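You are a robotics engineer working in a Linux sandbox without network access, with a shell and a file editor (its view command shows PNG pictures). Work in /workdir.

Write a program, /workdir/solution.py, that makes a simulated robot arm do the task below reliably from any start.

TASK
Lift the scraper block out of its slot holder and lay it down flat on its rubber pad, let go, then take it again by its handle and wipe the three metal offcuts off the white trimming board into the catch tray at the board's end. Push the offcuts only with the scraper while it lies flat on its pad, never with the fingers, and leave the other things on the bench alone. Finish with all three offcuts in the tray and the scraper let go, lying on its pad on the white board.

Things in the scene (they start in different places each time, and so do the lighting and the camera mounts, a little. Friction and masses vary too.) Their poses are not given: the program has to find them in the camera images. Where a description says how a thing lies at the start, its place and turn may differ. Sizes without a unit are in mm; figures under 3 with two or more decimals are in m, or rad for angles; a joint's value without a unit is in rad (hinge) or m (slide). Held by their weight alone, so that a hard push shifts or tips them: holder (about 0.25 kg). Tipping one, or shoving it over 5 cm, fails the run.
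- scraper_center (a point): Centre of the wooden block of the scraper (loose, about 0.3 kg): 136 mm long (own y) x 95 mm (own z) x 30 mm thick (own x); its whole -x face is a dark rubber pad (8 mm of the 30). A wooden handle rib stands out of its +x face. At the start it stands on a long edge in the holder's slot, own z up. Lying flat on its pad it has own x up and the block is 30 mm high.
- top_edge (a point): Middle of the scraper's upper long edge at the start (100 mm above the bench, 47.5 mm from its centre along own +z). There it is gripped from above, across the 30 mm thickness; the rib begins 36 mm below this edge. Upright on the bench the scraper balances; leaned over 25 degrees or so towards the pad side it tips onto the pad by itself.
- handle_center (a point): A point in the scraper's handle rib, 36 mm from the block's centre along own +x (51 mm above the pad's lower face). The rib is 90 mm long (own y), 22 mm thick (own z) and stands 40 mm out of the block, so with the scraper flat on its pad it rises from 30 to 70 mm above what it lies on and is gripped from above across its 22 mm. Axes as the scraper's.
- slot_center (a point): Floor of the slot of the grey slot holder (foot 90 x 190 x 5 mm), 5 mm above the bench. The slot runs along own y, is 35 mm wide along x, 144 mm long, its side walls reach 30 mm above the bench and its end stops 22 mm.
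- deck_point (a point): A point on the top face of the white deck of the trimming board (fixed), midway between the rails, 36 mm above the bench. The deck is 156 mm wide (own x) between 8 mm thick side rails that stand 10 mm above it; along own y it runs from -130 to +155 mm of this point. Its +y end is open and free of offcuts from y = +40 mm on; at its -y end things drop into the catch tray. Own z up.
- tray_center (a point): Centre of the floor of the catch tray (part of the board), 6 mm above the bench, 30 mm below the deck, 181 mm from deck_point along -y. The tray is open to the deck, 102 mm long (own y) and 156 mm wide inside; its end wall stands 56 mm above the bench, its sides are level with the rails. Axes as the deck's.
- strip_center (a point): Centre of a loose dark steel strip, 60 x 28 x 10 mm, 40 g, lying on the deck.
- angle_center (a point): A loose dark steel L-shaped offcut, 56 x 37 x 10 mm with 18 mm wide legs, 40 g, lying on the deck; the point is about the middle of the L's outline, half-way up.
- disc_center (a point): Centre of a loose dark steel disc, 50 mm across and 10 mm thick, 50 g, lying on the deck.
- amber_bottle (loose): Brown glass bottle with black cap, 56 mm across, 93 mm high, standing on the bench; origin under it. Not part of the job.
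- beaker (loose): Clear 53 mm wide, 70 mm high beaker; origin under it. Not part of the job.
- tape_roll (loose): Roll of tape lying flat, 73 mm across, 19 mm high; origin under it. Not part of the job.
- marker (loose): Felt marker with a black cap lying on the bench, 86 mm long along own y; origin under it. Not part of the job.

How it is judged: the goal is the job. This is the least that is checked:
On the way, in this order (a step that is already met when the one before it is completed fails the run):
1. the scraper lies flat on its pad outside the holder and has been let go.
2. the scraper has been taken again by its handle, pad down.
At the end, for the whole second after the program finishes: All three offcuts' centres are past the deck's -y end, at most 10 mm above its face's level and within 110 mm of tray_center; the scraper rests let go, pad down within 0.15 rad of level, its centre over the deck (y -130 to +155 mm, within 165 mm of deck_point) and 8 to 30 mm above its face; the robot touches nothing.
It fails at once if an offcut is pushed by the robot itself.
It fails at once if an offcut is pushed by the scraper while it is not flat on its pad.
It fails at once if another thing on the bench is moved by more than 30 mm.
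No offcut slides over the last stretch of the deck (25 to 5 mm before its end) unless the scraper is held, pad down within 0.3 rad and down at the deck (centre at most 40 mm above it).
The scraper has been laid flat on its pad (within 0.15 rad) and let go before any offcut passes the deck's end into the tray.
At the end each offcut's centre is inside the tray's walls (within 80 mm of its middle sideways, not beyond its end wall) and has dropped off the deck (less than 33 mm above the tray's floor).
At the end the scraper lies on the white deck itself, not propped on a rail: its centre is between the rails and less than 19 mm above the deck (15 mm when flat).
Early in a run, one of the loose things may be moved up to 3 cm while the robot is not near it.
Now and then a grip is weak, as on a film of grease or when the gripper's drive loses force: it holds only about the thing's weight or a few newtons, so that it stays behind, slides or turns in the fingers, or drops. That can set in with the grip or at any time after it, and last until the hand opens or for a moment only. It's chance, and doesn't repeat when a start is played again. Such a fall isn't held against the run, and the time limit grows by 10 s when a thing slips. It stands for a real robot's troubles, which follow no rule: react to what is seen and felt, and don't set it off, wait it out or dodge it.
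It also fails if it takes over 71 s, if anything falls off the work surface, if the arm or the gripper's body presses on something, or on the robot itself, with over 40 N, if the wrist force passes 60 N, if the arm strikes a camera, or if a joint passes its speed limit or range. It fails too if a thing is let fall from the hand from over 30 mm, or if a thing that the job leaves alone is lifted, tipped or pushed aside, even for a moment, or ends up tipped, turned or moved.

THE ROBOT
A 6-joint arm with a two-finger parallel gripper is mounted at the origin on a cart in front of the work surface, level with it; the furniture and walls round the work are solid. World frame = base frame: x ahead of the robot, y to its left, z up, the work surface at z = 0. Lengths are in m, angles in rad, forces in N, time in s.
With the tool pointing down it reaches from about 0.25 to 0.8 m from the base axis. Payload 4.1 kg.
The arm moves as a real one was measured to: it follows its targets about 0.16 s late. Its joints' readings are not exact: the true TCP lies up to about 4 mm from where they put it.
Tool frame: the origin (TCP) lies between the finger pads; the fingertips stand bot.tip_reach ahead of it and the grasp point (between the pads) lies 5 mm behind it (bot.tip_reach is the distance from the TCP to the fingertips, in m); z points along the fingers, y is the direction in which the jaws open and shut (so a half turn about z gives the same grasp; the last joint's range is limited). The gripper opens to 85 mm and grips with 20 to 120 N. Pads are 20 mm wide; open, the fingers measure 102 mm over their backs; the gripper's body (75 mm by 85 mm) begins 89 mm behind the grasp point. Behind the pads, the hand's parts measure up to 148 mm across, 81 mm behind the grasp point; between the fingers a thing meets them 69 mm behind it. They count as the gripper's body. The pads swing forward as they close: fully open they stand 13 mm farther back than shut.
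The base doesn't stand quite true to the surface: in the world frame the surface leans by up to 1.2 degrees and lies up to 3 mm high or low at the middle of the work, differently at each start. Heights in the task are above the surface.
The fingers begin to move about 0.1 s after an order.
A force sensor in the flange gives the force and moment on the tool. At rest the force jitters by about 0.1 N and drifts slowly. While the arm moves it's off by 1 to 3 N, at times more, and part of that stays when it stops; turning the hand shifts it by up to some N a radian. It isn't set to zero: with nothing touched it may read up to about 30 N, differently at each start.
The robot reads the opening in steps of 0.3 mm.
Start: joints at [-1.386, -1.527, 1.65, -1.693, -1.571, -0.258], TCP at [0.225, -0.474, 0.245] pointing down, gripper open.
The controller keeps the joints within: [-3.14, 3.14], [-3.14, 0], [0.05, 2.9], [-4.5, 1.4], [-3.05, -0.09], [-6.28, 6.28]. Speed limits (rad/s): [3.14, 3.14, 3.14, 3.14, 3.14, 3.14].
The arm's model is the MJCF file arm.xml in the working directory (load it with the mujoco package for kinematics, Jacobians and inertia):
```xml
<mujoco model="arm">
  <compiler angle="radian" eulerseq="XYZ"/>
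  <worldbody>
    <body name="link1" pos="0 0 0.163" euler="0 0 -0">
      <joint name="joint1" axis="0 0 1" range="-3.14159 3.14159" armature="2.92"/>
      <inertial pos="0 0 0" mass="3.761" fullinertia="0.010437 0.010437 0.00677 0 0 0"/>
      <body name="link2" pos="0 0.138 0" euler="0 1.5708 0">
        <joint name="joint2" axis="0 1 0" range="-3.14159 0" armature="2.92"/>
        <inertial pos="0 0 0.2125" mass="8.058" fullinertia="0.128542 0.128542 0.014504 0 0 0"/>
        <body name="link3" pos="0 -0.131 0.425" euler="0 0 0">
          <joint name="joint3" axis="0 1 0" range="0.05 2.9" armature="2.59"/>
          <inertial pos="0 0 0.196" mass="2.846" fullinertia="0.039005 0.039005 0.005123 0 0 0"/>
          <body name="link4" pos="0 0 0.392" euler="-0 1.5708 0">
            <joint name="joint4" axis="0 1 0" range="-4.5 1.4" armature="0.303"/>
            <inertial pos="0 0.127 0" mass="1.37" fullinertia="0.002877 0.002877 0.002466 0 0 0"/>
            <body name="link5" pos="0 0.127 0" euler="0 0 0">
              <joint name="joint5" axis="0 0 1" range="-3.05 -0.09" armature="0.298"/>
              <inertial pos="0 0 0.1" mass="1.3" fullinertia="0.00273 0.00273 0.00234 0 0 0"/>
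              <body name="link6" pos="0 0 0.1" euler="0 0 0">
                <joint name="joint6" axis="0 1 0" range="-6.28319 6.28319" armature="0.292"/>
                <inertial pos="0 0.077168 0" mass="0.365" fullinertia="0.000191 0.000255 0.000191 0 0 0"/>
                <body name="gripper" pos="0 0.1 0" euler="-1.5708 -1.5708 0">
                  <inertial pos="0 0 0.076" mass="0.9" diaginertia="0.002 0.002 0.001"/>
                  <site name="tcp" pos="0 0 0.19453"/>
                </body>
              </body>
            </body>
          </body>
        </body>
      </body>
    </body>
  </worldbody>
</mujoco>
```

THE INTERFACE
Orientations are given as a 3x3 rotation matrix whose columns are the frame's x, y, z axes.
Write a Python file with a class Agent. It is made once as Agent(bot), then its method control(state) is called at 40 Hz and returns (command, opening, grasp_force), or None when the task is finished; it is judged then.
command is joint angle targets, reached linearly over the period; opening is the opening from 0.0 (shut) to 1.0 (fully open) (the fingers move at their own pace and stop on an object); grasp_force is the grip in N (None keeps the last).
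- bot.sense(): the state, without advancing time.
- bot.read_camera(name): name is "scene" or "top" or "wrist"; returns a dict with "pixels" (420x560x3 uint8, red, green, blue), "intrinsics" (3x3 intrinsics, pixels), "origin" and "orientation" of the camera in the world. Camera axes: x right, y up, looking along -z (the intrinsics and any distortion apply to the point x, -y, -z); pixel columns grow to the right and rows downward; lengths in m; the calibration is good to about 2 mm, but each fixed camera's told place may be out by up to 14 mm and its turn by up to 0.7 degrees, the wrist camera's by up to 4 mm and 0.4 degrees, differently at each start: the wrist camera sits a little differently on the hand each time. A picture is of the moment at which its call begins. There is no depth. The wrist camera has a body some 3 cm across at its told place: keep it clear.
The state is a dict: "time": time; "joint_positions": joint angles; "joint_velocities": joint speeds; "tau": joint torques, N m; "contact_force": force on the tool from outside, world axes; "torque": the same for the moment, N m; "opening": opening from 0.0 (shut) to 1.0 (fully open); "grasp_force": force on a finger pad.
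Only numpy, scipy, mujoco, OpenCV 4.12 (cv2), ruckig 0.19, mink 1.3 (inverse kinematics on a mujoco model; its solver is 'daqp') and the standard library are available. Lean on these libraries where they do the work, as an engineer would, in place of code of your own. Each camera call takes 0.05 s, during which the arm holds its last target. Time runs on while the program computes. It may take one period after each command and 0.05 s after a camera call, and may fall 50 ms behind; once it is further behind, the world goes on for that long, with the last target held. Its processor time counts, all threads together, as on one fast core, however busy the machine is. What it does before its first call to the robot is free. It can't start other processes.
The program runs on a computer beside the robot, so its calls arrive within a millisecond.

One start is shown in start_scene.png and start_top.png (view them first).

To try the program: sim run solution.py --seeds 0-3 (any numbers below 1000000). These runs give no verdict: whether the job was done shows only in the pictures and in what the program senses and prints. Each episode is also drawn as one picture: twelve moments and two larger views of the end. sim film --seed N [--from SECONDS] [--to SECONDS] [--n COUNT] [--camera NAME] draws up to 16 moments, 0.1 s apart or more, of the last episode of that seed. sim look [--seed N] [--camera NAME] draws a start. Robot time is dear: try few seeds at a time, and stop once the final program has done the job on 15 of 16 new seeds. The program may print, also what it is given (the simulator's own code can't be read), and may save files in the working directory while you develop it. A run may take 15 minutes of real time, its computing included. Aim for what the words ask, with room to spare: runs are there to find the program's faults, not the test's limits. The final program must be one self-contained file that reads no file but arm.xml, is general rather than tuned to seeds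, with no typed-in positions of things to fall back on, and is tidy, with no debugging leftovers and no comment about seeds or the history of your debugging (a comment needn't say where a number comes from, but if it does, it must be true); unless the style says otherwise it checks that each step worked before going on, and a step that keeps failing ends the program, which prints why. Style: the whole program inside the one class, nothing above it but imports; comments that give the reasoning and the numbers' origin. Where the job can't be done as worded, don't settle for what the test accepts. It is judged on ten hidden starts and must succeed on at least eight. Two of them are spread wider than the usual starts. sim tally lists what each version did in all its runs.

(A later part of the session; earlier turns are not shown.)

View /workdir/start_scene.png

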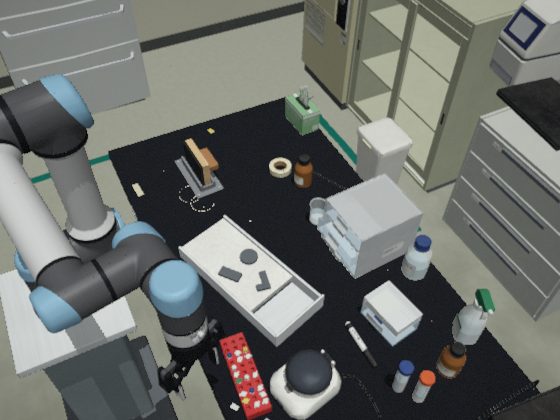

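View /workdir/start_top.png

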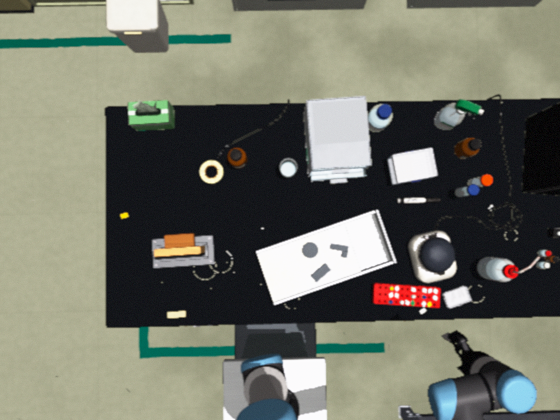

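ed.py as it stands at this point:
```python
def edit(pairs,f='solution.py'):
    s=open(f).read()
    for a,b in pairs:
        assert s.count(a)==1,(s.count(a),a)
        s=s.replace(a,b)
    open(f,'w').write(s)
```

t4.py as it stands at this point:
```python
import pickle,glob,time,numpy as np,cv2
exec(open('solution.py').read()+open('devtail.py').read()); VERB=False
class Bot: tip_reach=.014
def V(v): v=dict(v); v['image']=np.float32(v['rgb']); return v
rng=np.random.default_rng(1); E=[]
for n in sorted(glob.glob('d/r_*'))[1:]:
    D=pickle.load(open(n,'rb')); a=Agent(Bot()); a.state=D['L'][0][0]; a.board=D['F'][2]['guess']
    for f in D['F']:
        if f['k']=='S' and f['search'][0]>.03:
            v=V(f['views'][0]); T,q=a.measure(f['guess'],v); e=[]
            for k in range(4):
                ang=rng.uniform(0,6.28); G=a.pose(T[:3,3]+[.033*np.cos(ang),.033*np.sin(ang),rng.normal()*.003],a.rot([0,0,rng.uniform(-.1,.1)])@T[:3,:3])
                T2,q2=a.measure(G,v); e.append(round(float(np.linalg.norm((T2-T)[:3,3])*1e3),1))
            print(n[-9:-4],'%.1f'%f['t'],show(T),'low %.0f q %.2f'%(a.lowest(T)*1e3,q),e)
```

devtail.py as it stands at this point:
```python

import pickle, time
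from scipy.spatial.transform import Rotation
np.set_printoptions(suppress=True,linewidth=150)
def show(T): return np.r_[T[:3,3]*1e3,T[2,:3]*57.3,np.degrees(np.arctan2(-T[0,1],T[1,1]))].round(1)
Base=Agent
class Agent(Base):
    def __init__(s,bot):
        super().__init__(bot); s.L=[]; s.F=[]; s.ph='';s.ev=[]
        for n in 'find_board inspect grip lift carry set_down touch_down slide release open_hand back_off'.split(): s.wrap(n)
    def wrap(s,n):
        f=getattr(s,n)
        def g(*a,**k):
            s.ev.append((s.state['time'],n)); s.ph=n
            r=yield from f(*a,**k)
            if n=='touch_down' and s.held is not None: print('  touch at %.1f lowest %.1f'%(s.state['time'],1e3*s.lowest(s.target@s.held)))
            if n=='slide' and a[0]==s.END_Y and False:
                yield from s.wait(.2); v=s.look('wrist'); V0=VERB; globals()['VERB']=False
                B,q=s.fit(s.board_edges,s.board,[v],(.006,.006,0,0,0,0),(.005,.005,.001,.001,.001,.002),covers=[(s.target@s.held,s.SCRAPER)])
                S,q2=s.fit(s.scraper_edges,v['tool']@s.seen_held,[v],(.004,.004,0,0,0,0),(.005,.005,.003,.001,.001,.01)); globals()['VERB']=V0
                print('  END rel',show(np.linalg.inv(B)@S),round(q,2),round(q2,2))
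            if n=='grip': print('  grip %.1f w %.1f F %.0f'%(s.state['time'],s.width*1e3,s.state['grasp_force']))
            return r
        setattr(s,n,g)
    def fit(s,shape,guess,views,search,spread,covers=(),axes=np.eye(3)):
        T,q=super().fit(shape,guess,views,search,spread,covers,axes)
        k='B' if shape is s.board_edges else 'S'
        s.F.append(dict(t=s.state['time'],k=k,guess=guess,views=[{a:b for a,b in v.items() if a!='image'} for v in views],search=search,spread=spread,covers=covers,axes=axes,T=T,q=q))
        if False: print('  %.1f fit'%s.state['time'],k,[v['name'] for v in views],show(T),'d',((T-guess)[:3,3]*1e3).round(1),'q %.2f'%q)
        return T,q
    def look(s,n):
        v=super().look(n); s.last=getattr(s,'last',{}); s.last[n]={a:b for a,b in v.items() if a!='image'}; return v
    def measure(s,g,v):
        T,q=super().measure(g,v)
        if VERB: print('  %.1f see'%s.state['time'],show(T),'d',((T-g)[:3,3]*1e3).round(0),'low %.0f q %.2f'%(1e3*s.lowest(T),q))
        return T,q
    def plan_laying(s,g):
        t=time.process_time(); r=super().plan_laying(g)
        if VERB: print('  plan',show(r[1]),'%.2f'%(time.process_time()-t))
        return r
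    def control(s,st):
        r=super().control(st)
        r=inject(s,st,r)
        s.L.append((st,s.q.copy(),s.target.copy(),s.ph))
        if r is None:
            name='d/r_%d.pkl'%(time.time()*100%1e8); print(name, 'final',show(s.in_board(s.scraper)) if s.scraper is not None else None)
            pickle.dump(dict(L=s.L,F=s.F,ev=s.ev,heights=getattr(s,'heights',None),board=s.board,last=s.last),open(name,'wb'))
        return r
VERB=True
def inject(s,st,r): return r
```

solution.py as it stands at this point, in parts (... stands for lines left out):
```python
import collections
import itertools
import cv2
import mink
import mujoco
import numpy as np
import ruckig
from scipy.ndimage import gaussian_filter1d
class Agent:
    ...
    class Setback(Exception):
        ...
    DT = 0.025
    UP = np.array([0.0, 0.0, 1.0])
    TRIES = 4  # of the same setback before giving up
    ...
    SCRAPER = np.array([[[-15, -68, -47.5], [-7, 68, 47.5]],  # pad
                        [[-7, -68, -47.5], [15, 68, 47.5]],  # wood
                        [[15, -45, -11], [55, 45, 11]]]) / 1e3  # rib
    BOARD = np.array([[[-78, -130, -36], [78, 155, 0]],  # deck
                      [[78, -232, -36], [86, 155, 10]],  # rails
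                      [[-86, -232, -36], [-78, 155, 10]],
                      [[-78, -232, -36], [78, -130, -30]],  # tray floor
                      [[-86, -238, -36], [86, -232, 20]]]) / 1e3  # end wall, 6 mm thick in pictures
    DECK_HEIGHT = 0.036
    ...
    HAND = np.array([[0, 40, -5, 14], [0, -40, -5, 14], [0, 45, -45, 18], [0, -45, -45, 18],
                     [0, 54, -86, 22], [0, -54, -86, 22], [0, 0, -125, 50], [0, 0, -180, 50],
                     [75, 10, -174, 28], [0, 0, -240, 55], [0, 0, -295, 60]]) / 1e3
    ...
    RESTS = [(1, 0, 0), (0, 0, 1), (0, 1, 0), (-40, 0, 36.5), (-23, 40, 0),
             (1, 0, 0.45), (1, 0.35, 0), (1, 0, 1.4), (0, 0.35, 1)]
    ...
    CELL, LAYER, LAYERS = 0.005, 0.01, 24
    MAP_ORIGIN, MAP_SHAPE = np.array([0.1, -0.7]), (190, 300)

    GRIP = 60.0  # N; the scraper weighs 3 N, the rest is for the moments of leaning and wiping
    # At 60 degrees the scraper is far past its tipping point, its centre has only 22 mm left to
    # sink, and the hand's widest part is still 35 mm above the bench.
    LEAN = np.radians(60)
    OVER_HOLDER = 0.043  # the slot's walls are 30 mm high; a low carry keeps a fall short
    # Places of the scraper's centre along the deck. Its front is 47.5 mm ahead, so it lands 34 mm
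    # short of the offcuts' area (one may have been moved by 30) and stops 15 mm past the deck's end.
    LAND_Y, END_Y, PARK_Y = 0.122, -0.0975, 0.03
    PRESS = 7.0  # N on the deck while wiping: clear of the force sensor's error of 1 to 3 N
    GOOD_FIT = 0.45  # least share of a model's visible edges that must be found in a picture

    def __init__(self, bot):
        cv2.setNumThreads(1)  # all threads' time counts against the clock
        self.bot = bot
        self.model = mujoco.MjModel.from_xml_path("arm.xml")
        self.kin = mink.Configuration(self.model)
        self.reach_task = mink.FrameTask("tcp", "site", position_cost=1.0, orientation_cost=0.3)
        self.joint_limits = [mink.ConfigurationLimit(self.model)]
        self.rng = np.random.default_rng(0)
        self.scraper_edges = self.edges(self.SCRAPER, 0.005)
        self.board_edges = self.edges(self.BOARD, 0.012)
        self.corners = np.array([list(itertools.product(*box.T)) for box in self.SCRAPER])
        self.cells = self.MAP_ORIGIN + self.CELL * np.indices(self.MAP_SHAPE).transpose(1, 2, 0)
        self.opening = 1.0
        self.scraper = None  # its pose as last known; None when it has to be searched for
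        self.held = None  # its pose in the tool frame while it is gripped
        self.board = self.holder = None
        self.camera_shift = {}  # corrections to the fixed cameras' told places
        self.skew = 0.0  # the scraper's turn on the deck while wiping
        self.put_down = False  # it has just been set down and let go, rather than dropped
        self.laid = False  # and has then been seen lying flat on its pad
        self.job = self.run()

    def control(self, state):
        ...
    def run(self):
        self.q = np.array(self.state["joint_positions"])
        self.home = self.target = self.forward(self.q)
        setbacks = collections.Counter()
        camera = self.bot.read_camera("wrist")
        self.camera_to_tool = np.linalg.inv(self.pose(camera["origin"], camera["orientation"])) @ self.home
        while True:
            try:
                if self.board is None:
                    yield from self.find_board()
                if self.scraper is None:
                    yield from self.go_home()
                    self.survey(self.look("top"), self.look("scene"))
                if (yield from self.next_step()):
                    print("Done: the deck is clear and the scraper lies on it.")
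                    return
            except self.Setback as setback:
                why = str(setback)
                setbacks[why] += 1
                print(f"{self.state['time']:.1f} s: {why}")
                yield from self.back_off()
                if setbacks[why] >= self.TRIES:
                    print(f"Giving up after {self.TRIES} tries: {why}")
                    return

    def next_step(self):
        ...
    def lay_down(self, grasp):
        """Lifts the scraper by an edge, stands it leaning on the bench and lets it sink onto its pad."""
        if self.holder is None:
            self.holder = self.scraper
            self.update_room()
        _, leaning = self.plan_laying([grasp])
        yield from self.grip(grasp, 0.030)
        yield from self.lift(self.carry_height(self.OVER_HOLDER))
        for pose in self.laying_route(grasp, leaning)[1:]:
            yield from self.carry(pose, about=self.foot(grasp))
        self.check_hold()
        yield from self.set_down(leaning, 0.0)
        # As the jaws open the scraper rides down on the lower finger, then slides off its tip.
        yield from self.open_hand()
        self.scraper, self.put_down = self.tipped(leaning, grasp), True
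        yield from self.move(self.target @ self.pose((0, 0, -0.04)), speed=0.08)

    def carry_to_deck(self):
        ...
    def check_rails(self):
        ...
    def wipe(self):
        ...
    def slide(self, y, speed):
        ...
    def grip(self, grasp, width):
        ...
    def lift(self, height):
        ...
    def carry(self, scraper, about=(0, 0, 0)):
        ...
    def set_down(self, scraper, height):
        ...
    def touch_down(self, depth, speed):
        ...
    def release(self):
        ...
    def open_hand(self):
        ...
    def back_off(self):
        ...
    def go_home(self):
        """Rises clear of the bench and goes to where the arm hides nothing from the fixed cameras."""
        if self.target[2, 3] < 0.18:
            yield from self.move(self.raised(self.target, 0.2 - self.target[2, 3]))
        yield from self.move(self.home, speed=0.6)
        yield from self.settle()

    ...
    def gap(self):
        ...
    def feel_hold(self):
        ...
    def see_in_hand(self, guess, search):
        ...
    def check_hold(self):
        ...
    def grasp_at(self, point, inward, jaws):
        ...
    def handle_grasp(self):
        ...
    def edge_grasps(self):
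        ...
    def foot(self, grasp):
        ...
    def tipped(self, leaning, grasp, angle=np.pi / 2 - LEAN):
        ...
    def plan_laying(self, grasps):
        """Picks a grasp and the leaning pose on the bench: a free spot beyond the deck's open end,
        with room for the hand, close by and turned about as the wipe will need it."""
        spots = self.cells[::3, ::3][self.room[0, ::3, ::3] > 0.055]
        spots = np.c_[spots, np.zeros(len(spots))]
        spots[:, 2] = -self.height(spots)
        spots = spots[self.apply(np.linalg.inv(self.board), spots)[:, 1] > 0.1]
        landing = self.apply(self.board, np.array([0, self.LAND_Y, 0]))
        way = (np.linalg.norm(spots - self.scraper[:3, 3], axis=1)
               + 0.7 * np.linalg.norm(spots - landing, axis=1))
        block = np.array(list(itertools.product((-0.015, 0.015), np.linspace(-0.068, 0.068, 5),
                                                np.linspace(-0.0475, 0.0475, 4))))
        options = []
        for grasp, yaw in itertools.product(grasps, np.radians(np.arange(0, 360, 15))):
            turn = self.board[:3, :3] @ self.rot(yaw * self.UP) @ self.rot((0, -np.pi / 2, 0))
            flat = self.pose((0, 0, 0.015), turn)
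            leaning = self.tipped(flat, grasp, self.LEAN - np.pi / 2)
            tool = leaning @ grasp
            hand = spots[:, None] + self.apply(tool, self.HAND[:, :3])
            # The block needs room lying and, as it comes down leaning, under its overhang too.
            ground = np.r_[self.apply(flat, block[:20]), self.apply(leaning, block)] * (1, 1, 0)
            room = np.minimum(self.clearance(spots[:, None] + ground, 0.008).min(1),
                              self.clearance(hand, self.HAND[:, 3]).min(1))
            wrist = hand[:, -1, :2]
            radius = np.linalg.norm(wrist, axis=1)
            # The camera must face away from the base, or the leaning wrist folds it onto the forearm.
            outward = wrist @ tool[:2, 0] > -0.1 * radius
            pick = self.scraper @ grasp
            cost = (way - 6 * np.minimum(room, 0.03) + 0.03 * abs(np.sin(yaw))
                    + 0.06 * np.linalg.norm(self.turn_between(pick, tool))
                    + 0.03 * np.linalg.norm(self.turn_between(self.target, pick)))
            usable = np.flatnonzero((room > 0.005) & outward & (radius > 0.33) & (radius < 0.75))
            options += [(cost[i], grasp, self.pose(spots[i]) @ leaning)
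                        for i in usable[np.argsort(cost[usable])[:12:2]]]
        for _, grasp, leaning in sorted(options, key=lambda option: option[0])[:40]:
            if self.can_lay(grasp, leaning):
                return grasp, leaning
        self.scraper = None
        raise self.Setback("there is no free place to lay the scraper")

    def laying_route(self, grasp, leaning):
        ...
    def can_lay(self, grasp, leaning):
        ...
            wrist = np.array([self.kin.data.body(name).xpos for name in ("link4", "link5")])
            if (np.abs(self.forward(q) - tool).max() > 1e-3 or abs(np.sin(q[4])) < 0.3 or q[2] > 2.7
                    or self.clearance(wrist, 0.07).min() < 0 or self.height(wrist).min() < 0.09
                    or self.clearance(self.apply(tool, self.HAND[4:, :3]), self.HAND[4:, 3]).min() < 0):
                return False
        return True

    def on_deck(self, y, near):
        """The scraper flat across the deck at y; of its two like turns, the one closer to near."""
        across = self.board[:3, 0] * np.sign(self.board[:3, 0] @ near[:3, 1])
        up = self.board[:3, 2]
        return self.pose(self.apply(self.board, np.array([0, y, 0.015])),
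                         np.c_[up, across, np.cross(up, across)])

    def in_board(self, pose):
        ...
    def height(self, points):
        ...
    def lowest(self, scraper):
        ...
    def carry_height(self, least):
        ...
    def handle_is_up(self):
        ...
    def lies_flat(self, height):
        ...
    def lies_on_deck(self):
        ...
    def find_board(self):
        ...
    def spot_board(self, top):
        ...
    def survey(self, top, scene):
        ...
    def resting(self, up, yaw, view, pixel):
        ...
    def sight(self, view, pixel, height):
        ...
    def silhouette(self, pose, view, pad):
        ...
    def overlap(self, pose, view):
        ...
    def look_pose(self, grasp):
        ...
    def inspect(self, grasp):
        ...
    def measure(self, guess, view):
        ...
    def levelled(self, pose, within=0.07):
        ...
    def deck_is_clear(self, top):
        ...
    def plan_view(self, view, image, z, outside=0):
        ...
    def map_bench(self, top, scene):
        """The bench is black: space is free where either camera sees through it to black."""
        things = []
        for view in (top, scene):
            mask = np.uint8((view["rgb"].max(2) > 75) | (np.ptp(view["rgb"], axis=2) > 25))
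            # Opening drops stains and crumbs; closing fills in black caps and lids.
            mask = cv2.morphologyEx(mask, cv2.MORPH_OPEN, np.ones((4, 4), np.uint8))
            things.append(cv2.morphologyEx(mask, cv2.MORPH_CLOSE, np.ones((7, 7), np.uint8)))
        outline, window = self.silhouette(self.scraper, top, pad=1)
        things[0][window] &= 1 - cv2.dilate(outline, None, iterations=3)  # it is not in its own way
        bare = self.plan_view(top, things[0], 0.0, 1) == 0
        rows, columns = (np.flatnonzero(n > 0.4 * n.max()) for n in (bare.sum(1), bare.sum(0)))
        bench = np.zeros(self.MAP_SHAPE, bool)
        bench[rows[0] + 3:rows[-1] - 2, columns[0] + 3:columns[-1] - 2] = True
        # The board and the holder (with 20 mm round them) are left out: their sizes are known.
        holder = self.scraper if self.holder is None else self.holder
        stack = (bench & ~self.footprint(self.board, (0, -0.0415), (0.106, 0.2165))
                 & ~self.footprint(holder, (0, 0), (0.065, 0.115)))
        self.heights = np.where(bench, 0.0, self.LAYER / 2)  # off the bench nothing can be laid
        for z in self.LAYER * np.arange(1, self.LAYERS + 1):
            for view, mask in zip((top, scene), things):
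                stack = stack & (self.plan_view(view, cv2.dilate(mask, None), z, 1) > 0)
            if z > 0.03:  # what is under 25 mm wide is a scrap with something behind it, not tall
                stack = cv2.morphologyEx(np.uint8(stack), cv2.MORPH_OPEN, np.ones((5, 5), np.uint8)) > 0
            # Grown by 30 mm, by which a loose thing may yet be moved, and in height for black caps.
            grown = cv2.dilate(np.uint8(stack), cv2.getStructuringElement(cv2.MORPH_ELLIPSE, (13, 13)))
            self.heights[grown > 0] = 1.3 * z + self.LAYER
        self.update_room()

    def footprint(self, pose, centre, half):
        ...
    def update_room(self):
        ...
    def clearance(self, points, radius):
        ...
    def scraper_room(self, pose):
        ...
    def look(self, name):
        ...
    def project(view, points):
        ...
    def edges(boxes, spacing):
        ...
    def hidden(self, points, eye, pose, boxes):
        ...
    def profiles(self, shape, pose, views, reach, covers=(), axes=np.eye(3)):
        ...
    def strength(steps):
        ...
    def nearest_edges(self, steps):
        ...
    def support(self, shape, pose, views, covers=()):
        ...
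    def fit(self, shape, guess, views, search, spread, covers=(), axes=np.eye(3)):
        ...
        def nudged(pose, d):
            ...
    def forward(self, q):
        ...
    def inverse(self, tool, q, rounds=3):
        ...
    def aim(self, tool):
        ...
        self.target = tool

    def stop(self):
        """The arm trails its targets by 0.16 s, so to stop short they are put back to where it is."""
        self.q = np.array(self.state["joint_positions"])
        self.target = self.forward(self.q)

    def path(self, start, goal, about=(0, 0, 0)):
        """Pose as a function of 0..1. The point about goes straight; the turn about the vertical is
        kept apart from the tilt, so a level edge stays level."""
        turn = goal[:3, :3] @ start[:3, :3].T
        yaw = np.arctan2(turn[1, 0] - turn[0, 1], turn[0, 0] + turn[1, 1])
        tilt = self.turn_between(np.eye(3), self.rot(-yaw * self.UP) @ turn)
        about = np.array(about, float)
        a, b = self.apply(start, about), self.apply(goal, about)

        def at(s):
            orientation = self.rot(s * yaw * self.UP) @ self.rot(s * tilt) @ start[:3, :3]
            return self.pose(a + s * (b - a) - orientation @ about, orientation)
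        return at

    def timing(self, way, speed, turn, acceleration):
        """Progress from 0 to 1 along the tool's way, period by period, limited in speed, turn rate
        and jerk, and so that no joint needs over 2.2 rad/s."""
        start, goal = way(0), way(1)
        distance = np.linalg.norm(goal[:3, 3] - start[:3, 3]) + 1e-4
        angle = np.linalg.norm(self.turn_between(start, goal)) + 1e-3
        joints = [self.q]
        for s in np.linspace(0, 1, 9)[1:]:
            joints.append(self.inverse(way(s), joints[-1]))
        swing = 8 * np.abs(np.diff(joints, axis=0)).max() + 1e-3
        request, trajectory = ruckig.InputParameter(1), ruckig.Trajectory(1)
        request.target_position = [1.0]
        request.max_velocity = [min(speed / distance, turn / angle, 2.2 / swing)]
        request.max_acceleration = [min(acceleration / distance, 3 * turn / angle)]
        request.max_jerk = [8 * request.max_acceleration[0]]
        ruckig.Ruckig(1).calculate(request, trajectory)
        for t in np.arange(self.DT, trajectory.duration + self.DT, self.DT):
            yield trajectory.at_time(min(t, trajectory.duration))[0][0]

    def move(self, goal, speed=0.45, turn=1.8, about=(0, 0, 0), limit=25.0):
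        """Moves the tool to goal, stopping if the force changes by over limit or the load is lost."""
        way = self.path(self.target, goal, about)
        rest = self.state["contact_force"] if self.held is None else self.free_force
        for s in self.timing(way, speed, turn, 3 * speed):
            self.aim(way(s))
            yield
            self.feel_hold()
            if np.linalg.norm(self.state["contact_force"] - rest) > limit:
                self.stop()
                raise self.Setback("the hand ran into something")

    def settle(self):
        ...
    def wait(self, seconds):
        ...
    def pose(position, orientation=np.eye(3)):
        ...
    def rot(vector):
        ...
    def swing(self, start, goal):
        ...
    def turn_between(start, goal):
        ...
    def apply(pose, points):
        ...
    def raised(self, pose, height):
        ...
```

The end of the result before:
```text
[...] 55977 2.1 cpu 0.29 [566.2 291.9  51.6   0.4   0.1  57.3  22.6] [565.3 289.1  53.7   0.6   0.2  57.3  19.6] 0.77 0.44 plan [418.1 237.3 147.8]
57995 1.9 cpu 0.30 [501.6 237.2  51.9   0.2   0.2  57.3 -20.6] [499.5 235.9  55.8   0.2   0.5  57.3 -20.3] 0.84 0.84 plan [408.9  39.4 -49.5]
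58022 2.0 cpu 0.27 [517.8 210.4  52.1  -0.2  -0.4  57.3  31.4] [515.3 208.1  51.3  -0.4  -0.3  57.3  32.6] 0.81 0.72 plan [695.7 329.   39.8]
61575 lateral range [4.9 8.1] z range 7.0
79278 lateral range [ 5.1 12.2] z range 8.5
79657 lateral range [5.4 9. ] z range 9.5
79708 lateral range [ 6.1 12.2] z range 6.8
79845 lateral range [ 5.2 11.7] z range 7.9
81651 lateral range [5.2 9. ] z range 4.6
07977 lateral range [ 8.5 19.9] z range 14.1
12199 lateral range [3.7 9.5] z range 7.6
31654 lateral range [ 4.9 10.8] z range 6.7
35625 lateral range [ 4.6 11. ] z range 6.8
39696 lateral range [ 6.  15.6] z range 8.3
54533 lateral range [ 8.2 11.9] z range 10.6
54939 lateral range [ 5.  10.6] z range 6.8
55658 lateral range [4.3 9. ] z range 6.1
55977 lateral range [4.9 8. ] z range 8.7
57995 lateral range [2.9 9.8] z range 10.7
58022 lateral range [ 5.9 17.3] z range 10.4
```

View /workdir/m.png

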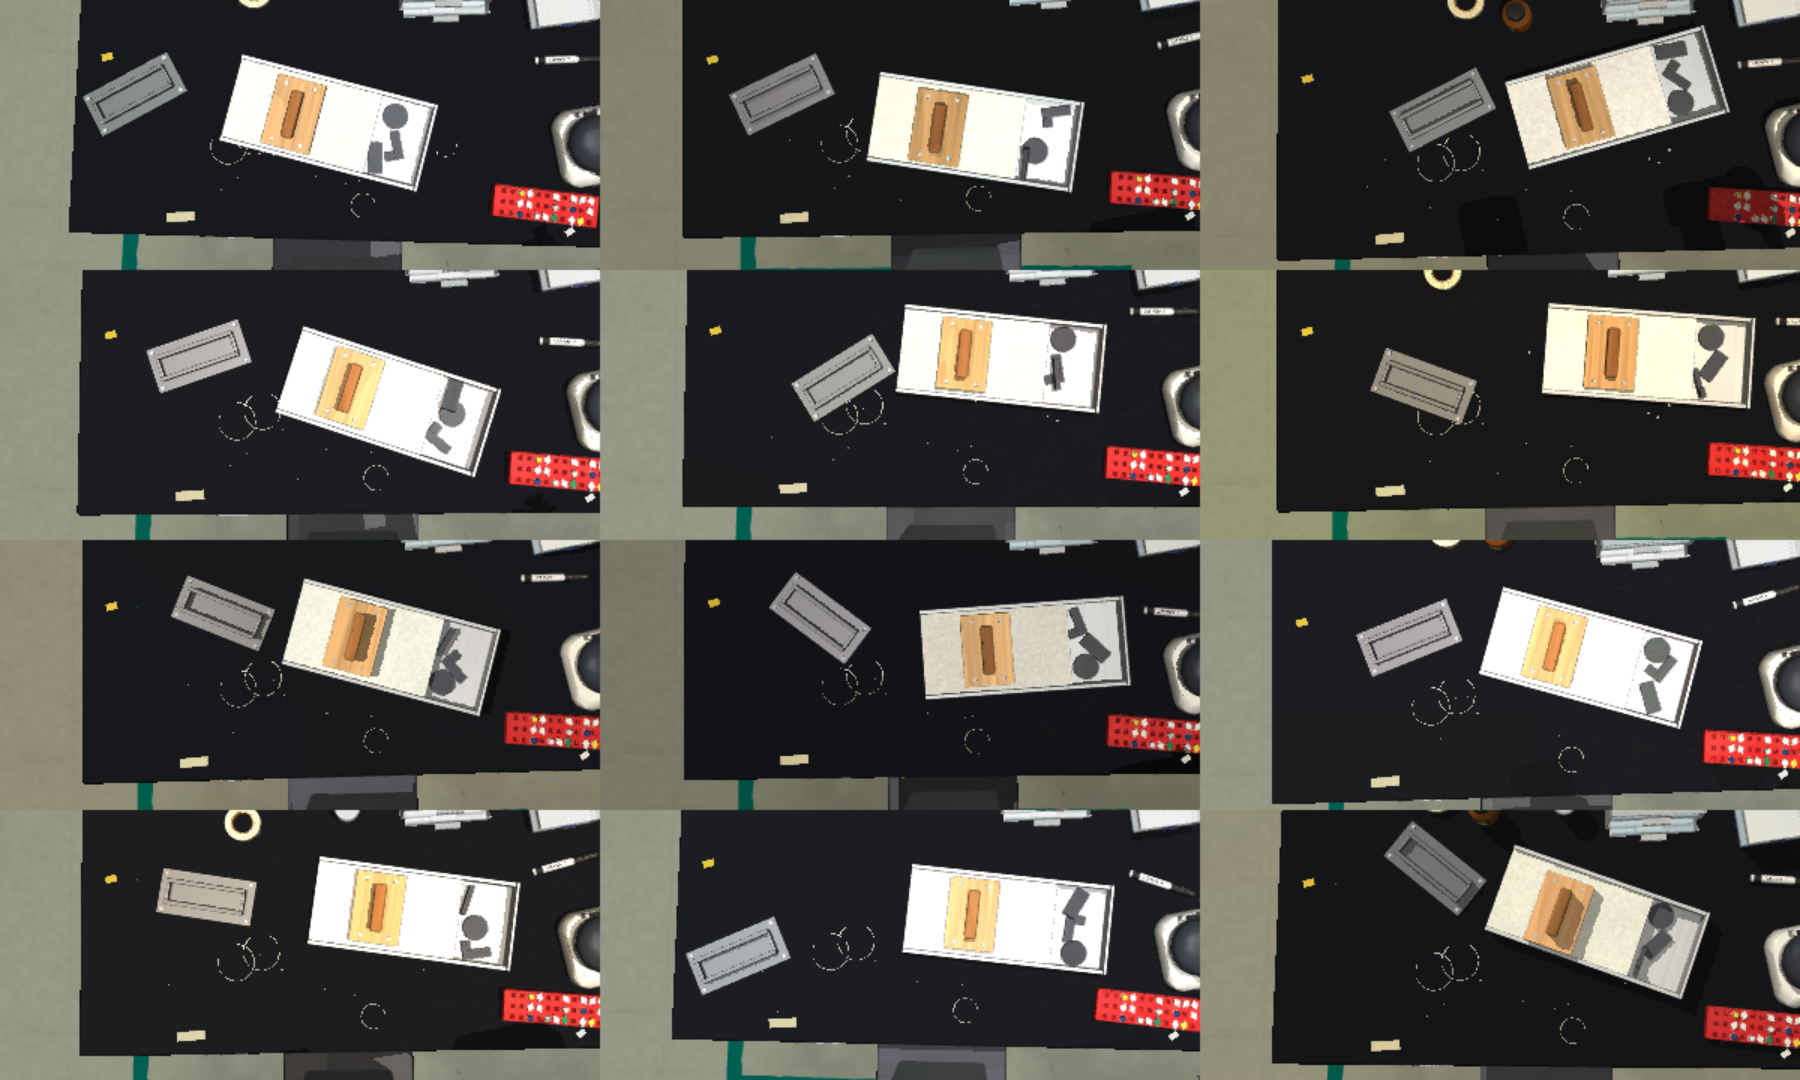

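```bash
cd /workdir; python - <<'E'
from ed import edit
edit([
('''        bench[rows[0] + 3:rows[-1] - 2, columns[0] + 3:columns[-1] - 2] = True
''','''        bench[rows[0] + 5:rows[-1] - 4, columns[0] + 5:columns[-1] - 4] = True  # 25 mm in from its edges
'''),
])
E
cat > t5.py <<'E'
import pickle,glob,time,numpy as np,cv2
exec(open('solution.py').read()+open('devtail.py').read()); VERB=False
class Bot: tip_reach=.014
def V(v): v=dict(v); v['image']=np.float32(v['rgb']); return v
rng=np.random.default_rng(0); fail=0; N=0; Q=[]
for n in sorted(glob.glob('d/r_*')):
    D=pickle.load(open(n,'rb')); a=Agent(Bot()); a.state=D['L'][0][0]; a.board=D['F'][2]['guess']; a.q=D['L'][75][1]; a.target=D['L'][75][2]
    q=np.array([l[1] for l in D['L']]); top,scene=[V(v) for v in D['F'][4]['views']]
    a.scraper=a.board@a.pose((0,.5,0)); r=[a.deck_is_clear(top)]
    a.scraper=a.board@a.pose((0,0.03,0)); r+=[a.deck_is_clear(top),a.deck_is_clear(V(D['last']['top']))]
    print(n[-9:-4],q.min(0).round(1),q.max(0).round(1),r)
    a.survey(top,scene)
    for k in range(12):
        a.board=a.pose((rng.uniform(.46,.58),rng.uniform(-.12,.07),.036),a.rot([0,0,rng.uniform(-.45,.45)]))
        a.scraper=a.pose((rng.uniform(.42,.67),rng.uniform(.18,.44),.0525),a.rot([0,0,rng.uniform(-.8,.8)]))
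        if (a.footprint(a.board,(0,-.0415),(.09,.2))&a.footprint(a.scraper,(0,0),(.05,.1))).any(): continue
        a.update_room(); N+=1; S=a.scraper
        try: g,T=a.plan_laying(a.edge_grasps()); Q.append(np.linalg.norm((T-S)[:2,3]))
        except a.Setback: fail+=1; print('   FAIL',show(S),show(a.board))
print(fail,N,np.percentile(Q,[50,90,100]))
E
OPENBLAS_NUM_THREADS=1 python t5.py
```

```text
61575 [-1.4 -2.   1.1 -2.2 -2.2 -1.1] [ 0.5 -0.8  2.2 -1.  -1.5  1.2] [np.False_, np.False_, np.True_]
79278 [-1.4 -1.7  1.5 -2.5 -2.6 -0.7] [ 0.9 -1.   2.  -1.6 -1.6  0.2] [np.False_, np.False_, np.True_]
79657 [-1.4 -1.6  1.5 -3.1 -2.6 -1.2] [ 1.  -1.   2.1 -1.6 -1.6 -0.1] [np.False_, np.False_, np.True_]
   FAIL [659.6 420.7  52.5   0.    0.   57.3  22.8] [565.6  34.3  36.    0.    0.   57.3   8.7]
79708 [-1.4 -1.7  1.5 -2.5 -1.6 -0.9] [ 0.2 -1.2  2.4 -1.6 -0.7  1.4] [np.False_, np.False_, np.True_]
   FAIL [611.5 418.   52.5   0.    0.   57.3 -34.2] [564.8 -30.3  36.    0.    0.   57.3  21.3]
   FAIL [525.7 408.2  52.5   0.    0.   57.3 -37.9] [579.3  28.4  36.    0.    0.   57.3  -0.7]
79845 [-1.4 -1.7  1.4 -3.  -2.6 -1. ] [ 0.9 -1.   2.1 -1.6 -1.6  0.1] [np.False_, np.False_, np.True_]
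   FAIL [541.1 413.7  52.5   0.    0.   57.3 -38. ] [482.9  44.   36.    0.    0.   57.3   3.3]
81651 [-1.4 -1.7  1.5 -3.8 -1.6 -0.5] [ 0.5 -1.1  2.6 -1.6 -0.7  1.7] [np.False_, np.False_, np.True_]
03642 [-1.4 -1.9  1.4 -2.7 -2.4 -0.9] [ 0.6 -1.   2.  -1.5 -1.6 -0.1] [np.False_, np.False_, np.False_]
   FAIL [638.8 424.8  52.5   0.    0.   57.3 -21.8] [511.4  40.2  36.    0.    0.   57.3 -21.6]
07977 [-1.4 -2.   1.5 -2.6 -2.3 -1.8] [ 0.6 -1.2  2.2 -1.6 -1.5  2.9] [np.False_, np.False_, np.True_]
12199 [-1.4 -1.8  1.4 -3.3 -2.6 -1.1] [ 1.  -1.   2.2 -1.5 -1.6  2.8] [np.False_, np.False_, np.True_]
   FAIL [514.4 364.2  52.5   0.    0.   57.3 -24.7] [474.3 -38.9  36.    0.    0.   57.3   6.4]
31654 [-1.4 -2.1  1.4 -3.2 -1.6 -0.3] [ 0.5 -1.1  2.6 -1.5 -0.5  1.6] [np.False_, np.False_, np.True_]
   FAIL [635.1 411.5  52.5   0.    0.   57.3   0.9] [ 477.9 -103.4   36.     0.     0.    57.3   12.2]
35625 [-1.4 -1.9  0.5 -2.9 -2.6 -1.2] [ 0.7 -0.5  2.1 -0.9 -1.2  0.2] [np.False_, np.False_, np.True_]
39696 [-1.4 -1.9  1.3 -3.  -2.5 -0.8] [ 0.7 -1.1  2.2 -1.6 -1.6  3.3] [np.False_, np.False_, np.True_]
54533 [-1.4 -1.9  1.4 -2.7 -1.6 -1. ] [ 0.1 -1.2  2.6 -1.5 -0.7  1.2] [np.False_, np.False_, np.True_]
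54939 [-1.4 -1.8  1.3 -2.8 -1.6 -1.4] [ 0.3 -0.9  2.3 -1.  -0.8  1.5] [np.False_, np.False_, np.True_]
55658 [-1.4 -2.   1.3 -3.  -2.6 -1.7] [ 0.9 -1.   2.2 -1.6 -1.5  3.4] [np.False_, np.False_, np.True_]
   FAIL [652.4 388.1  52.5   0.    0.   57.3  -9.5] [564.5 -53.5  36.    0.    0.   57.3  22.3]
55977 [-1.4 -1.7  1.4 -3.  -1.6 -0.6] [ 0.3 -1.2  2.6 -1.6 -0.6  1.5] [np.False_, np.False_, np.True_]
57995 [-1.4 -1.6  1.4 -4.2 -1.9 -6.3] [ 0.4 -1.   2.6 -1.5 -1.5 -0.3] [np.False_, np.False_, np.True_]
   FAIL [645.7 389.2  52.5   0.    0.   57.3 -16.2] [514.3  30.1  36.    0.    0.   57.3  21.7]
58022 [-1.4 -1.9  1.5 -2.6 -1.6 -1. ] [ 0.1 -1.3  2.5 -1.5 -0.7  1.2] [np.False_, np.False_, np.True_]
9 174 [0.19053661 0.2220379  0.24944185]
```

```bash
cd /workdir; cat >> t5.py <<'E'
E
sed -e 's/except a.Setback: fail+=1; print(.*$/except a.Setback: fail+=1; print("   FAIL",show(S)[[0,1,6]],show(a.board)[[0,1,6]],dict(WHY), "first",FIRST[:1])/' -e 's/a.update_room(); N+=1/WHY.clear(); FIRST.clear(); a.update_room(); N+=1/' -e '/print(n\[-9/d' t5.py > t6.py
python - <<'E'
s=open('/workdir/t6.py').read()
s=s.replace("rng=np","""WHY=collections.Counter(); FIRST=[]
def can_lay(self,grasp,leaning):
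    lifted, leaned, above = self.laying_route(grasp, leaning); FIRST.append(show(leaning)[[0,1,6]])
    way = self.path(leaned, above, self.foot(grasp)); poses = [way(s) for s in np.linspace(0, 1, 7)]
    if min(self.scraper_room(pose) for pose in poses[1:]) <= 0: WHY['scr']+=1; return False
    q=self.q; tools = [pose @ grasp for pose in (self.scraper, lifted, *poses, leaning)]
    for i,tool in enumerate((self.look_pose(grasp), tools[0] @ self.pose((0, 0, -0.035)), *tools)):
        q = self.inverse(tool, q, 30); wrist = np.array([self.kin.data.body(name).xpos for name in ("link4", "link5")])
        for k,c in dict(ik=np.abs(self.forward(q) - tool).max() > 1e-3,q5=abs(np.sin(q[4])) < 0.3,q3=q[2] > 2.7,w=self.clearance(wrist, 0.07).min() < 0,h=self.height(wrist).min() < 0.09,hand=self.clearance(self.apply(tool, self.HAND[4:, :3]), self.HAND[4:, 3]).min() < 0).items():
            if c: WHY[k+str(i)]+=1; return False
    return True
Agent.can_lay=can_lay
rng=np""",1)
open('/workdir/t6.py','w').write(s)
E
OPENBLAS_NUM_THREADS=1 python t6.py
```

```text
   FAIL [659.6 420.7  22.8] [565.6  34.3   8.7] {'scr': 40} first [array([530.8, 328.7,  38.7])]
   FAIL [611.5 418.  -34.2] [564.8 -30.3  21.3] {'scr': 40} first [array([500.8, 236.3, -38.7])]
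   FAIL [525.7 408.2 -37.9] [579.3  28.4  -0.7] {'scr': 40} first [array([653.9, 289.8,  -0.7])]
   FAIL [541.1 413.7 -38. ] [482.9  44.    3.3] {'scr': 40} first [array([653.8, 275.8,   3.3])]
   FAIL [638.8 424.8 -21.8] [511.4  40.2 -21.6] {'scr': 40} first [array([457.9, 359.9, -21.6])]
   FAIL [514.4 364.2 -24.7] [474.3 -38.9   6.4] {'scr': 7} first [array([758.8, 381.5,   6.4])]
   FAIL [635.1 411.5   0.9] [ 477.9 -103.4   12.2] {'scr': 40} first [array([560.3, 224.3,  42.2])]
   FAIL [652.4 388.1  -9.5] [564.5 -53.5  22.3] {'scr': 40} first [array([516. , 221.5, -37.7])]
   FAIL [645.7 389.2 -16.2] [514.3  30.1  21.7] {'scr': 40} first [array([472.7, 344.5, -23.3])]
9 174 [0.19053661 0.2220379  0.24944185]
```

```bash
cd /workdir; python - <<'E'
from ed import edit
s=open('solution.py').read()
a=s.index('        for _, grasp, leaning in sorted(options'); b=s.index('    def on_deck(')
edit([
(s[a:b],'''        options.sort(key=lambda option: option[0])
        # The slot's walls are 30 mm high. A low carry keeps a fall short, so it is tried first.
        for height, (_, grasp, leaning) in itertools.product((0.043, 0.085), options[:60]):
            route = self.laying_route(grasp, leaning, self.carry_height(height))
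            if self.can_follow(grasp, route):
                return grasp, route
        self.scraper = None
        raise self.Setback("the scraper can't be brought to a free place")

    def laying_route(self, grasp, leaning, height):
        """The scraper lifted, leaned, above its place, and down. It leans past its tipping point of
        25 degrees before it travels, so that if it slips it falls on its pad and not on its rib."""
        lifted = self.raised(self.scraper, height - self.lowest(self.scraper))
        leaned = self.tipped(lifted, grasp, max(0, np.radians(28) - np.arcsin(self.scraper[2, 0])))
        return lifted, self.raised(leaned, height - self.lowest(leaned)), self.raised(leaning, height), leaning

    def can_follow(self, grasp, route):
        """Is the route within reach, and clear for the scraper, the hand and the wrist?"""
        lifted, leaned, above, leaning = route
        way = self.path(leaned, above, self.foot(grasp))
        poses = [way(s) for s in np.linspace(0, 1, 9)]
        if min(self.scraper_room(pose) for pose in poses[1:]) <= 0:
            return False
        q = self.q
        tools = [pose @ grasp for pose in (self.scraper, lifted, *poses, leaning)]
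        for tool in (self.look_pose(grasp), tools[0] @ self.pose((0, 0, -0.035)), *tools):
            q = self.inverse(tool, q, 30)
            reached = np.abs(self.forward(q) - tool).max() < 1e-3
            # Not folded tight, off the wrist's singularity, with turn left for the steps after.
            comfortable = q[2] < 2.7 and q[3] > -4.1 and abs(np.sin(q[4])) > 0.3 and abs(q[5]) < 4
            wrist = np.array([self.kin.data.body(name).xpos for name in ("link4", "link5")])
            clear = (self.clearance(wrist, 0.07).min() > 0 and self.height(wrist).min() > 0.09
                     and self.clearance(self.apply(tool, self.HAND[4:, :3]), self.HAND[4:, 3]).min() > 0)
            if not (reached and comfortable and clear):
                return False
        return True

'''),
('''    OVER_HOLDER = 0.043  # the slot's walls are 30 mm high; a low carry keeps a fall short
''',''),
('_, leaning = self.plan_laying([grasp])','_, (lifted, leaned, above, leaning) = self.plan_laying([grasp])'),
('self.lift(self.carry_height(self.OVER_HOLDER))','self.lift(self.lowest(lifted))'),
('for pose in self.laying_route(grasp, leaning)[1:]:','for pose in (leaned, above):'),
('Picks a grasp and the leaning pose on the bench: a free spot','Picks a grasp and a route that ends leaning on the bench: at a free spot'),
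('(room > 0.005)','(room > 0)'),
('if z > 0.03:  # what is under 25 mm wide is a scrap with something behind it, not tall','if z > 0.025:  # what is under 25 mm wide is low, and only has something behind it'),
('mink.ConfigurationLimit(self.model)','mink.ConfigurationLimit(self.model, min_distance_from_limits=0.05)'),
('''        self.home = self.target = self.forward(self.q)
''','''        self.home_q = self.q
        self.home = self.target = self.forward(self.q)
'''),
('''        yield from self.move(self.home, speed=0.6)
''','''        # The hand turns back the way it came, so that the last joint doesn't wind up.
        left = self.home_q - self.q
        yield from self.move(self.home, speed=0.6, spin=left[0] - left[5])
'''),
('''    def path(self, start, goal, about=(0, 0, 0)):
        """Pose as a function of 0..1. The point about goes straight; the turn about the vertical is
        kept apart from the tilt, so a level edge stays level."""
''','''    def path(self, start, goal, about=(0, 0, 0), spin=0.0):
        """Pose as a function of 0..1. The point about goes straight. The turn about the vertical goes
        the way round that is nearest spin, and is kept apart from the tilt, so a level edge stays level."""
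'''),
('''        tilt = self.turn_between(np.eye(3), self.rot(-yaw''','''        yaw += 2 * np.pi * round((spin - yaw) / (2 * np.pi))
        tilt = self.turn_between(np.eye(3), self.rot(-yaw'''),
('about=(0, 0, 0), limit=25.0)','about=(0, 0, 0), spin=0.0, limit=25.0)'),
('way = self.path(self.target, goal, about)','way = self.path(self.target, goal, about, spin)'),
('''        request.max_acceleration = [min(acceleration / distance, 3 * turn / angle)]''','''        request.max_acceleration = [min(acceleration / distance, 3 * turn / angle, 8 / swing)]'''),
('no joint needs over 2.2 rad/s.','no joint needs over 2.2 rad/s or 8 rad/s2.'),
])
edit([("show(r[1]),","show(r[1][3]),'h %.0f'%(1e3*s.lowest(r[1][0])),"),
("            name='d/r_","            q=np.array([l[1] for l in s.L]); print('  q',q.min(0).round(1),q.max(0).round(1))\n            name='d/r_")],'devtail.py')
edit([("Q.append(np.linalg.norm((T-S)[:2,3]))","Q.append(a.lowest(T[0]))"),("    print(n[-9:-4],q.min","    0 and print(n[-9:-4],q.min"),("np.percentile(Q,[50,90,100])","np.mean(np.array(Q)>.05)")],'t5.py')
E
OPENBLAS_NUM_THREADS=1 python t5.py; cat solution.py devtail.py > dev.py; cp dev.py skew.py; sed -i 's/self.skew = 0.0 /self.skew = 0.08 /' skew.py; sim run dev.py --seeds 12; sim run skew.py --seeds 17
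```

```text
0 174 0.005747126436781609
seed 12: ran (34.01 s, 0.68 s of it while the program computed)
  peaks (forces smoothed over 0.04 s; joint_speed as a share of its limit): {'wrist_N': 10.66, 'joint_speed': 0.6}
  printed:
      plan [739.2 375.2  40.   49.7  -0.   28.4  47.8] h 43 0.03
      4.5 see [536.7 404.5  49.7   0.4  -0.5  57.3  30.8] d [-5.  1. -2.] low -1 q 0.85
      plan [739.2 375.2  40.   49.7  -0.   28.4  47.8] h 43 0.02
      grip 6.4 w 26.4 F 60
      touch at 12.1 lowest -0.3
      15.4 see [731.3 366.6  15.4  57.3   0.1  -0.6  47.6] d [ 1.  2. -3.] low -3 q 0.87
      grip 17.4 w 19.3 F 62
      touch at 22.7 lowest 33.0
      30.7 see [509.8  84.5  51.7  57.3   0.   -0.1  77.7] d [-0.  1.  2.] low 35 q 0.81
    Done: the deck is clear and the scraper lies on it.
      q [-1.4 -1.8  0.7 -3.5 -1.6 -0.3] [ 0.4 -0.7  2.1 -1.6 -0.9  1.5]
    d/r_21487429.pkl final [-0.5 31.1 14.1 57.3  0.   0.  89.9]
seed 12 drawn, picture: /workdir/pics/film_21_12.png
1 run
seed 17: ran (33.26 s, 0.68 s of it while the program computed)
  peaks (forces smoothed over 0.04 s; joint_speed as a share of its limit): {'wrist_N': 10.0, 'joint_speed': 0.65}
  printed:
      plan [578.   90.3  38.3  49.7   0.2  28.5 -19.5] h 43 0.05
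      4.2 see [499.5 236.   56.5   0.1   0.7  57.3 -20.3] d [-4. -6.  4.] low 7 q 0.83
      plan [578.   90.3  38.3  49.7   0.2  28.5 -19.5] h 43 0.02
      grip 6.2 w 26.8 F 60
      touch at 11.5 lowest 2.1
      14.9 see [564.6  95.5  18.2  57.3  -0.2  -0.1 -18.5] d [-0.  1.  2.] low 1 q 0.88
      grip 16.9 w 19.3 F 60
      touch at 21.8 lowest 36.6
      30.3 see [ 559.7 -126.4   52.6   57.3   -0.2    0.7  -90.2] d [1. 0. 2.] low 35 q 0.83
    Done: the deck is clear and the scraper lies on it.
      q [-1.4 -1.6  1.4 -4.  -2.  -1.3] [ 0.4 -1.   2.5 -1.5 -1.6 -0.2]
    d/r_21490133.pkl final [  0.7  30.3  15.   57.3  -0.    0.  -85.7]
seed 17 drawn, picture: /workdir/pics/film_22_17.png
1 run
```

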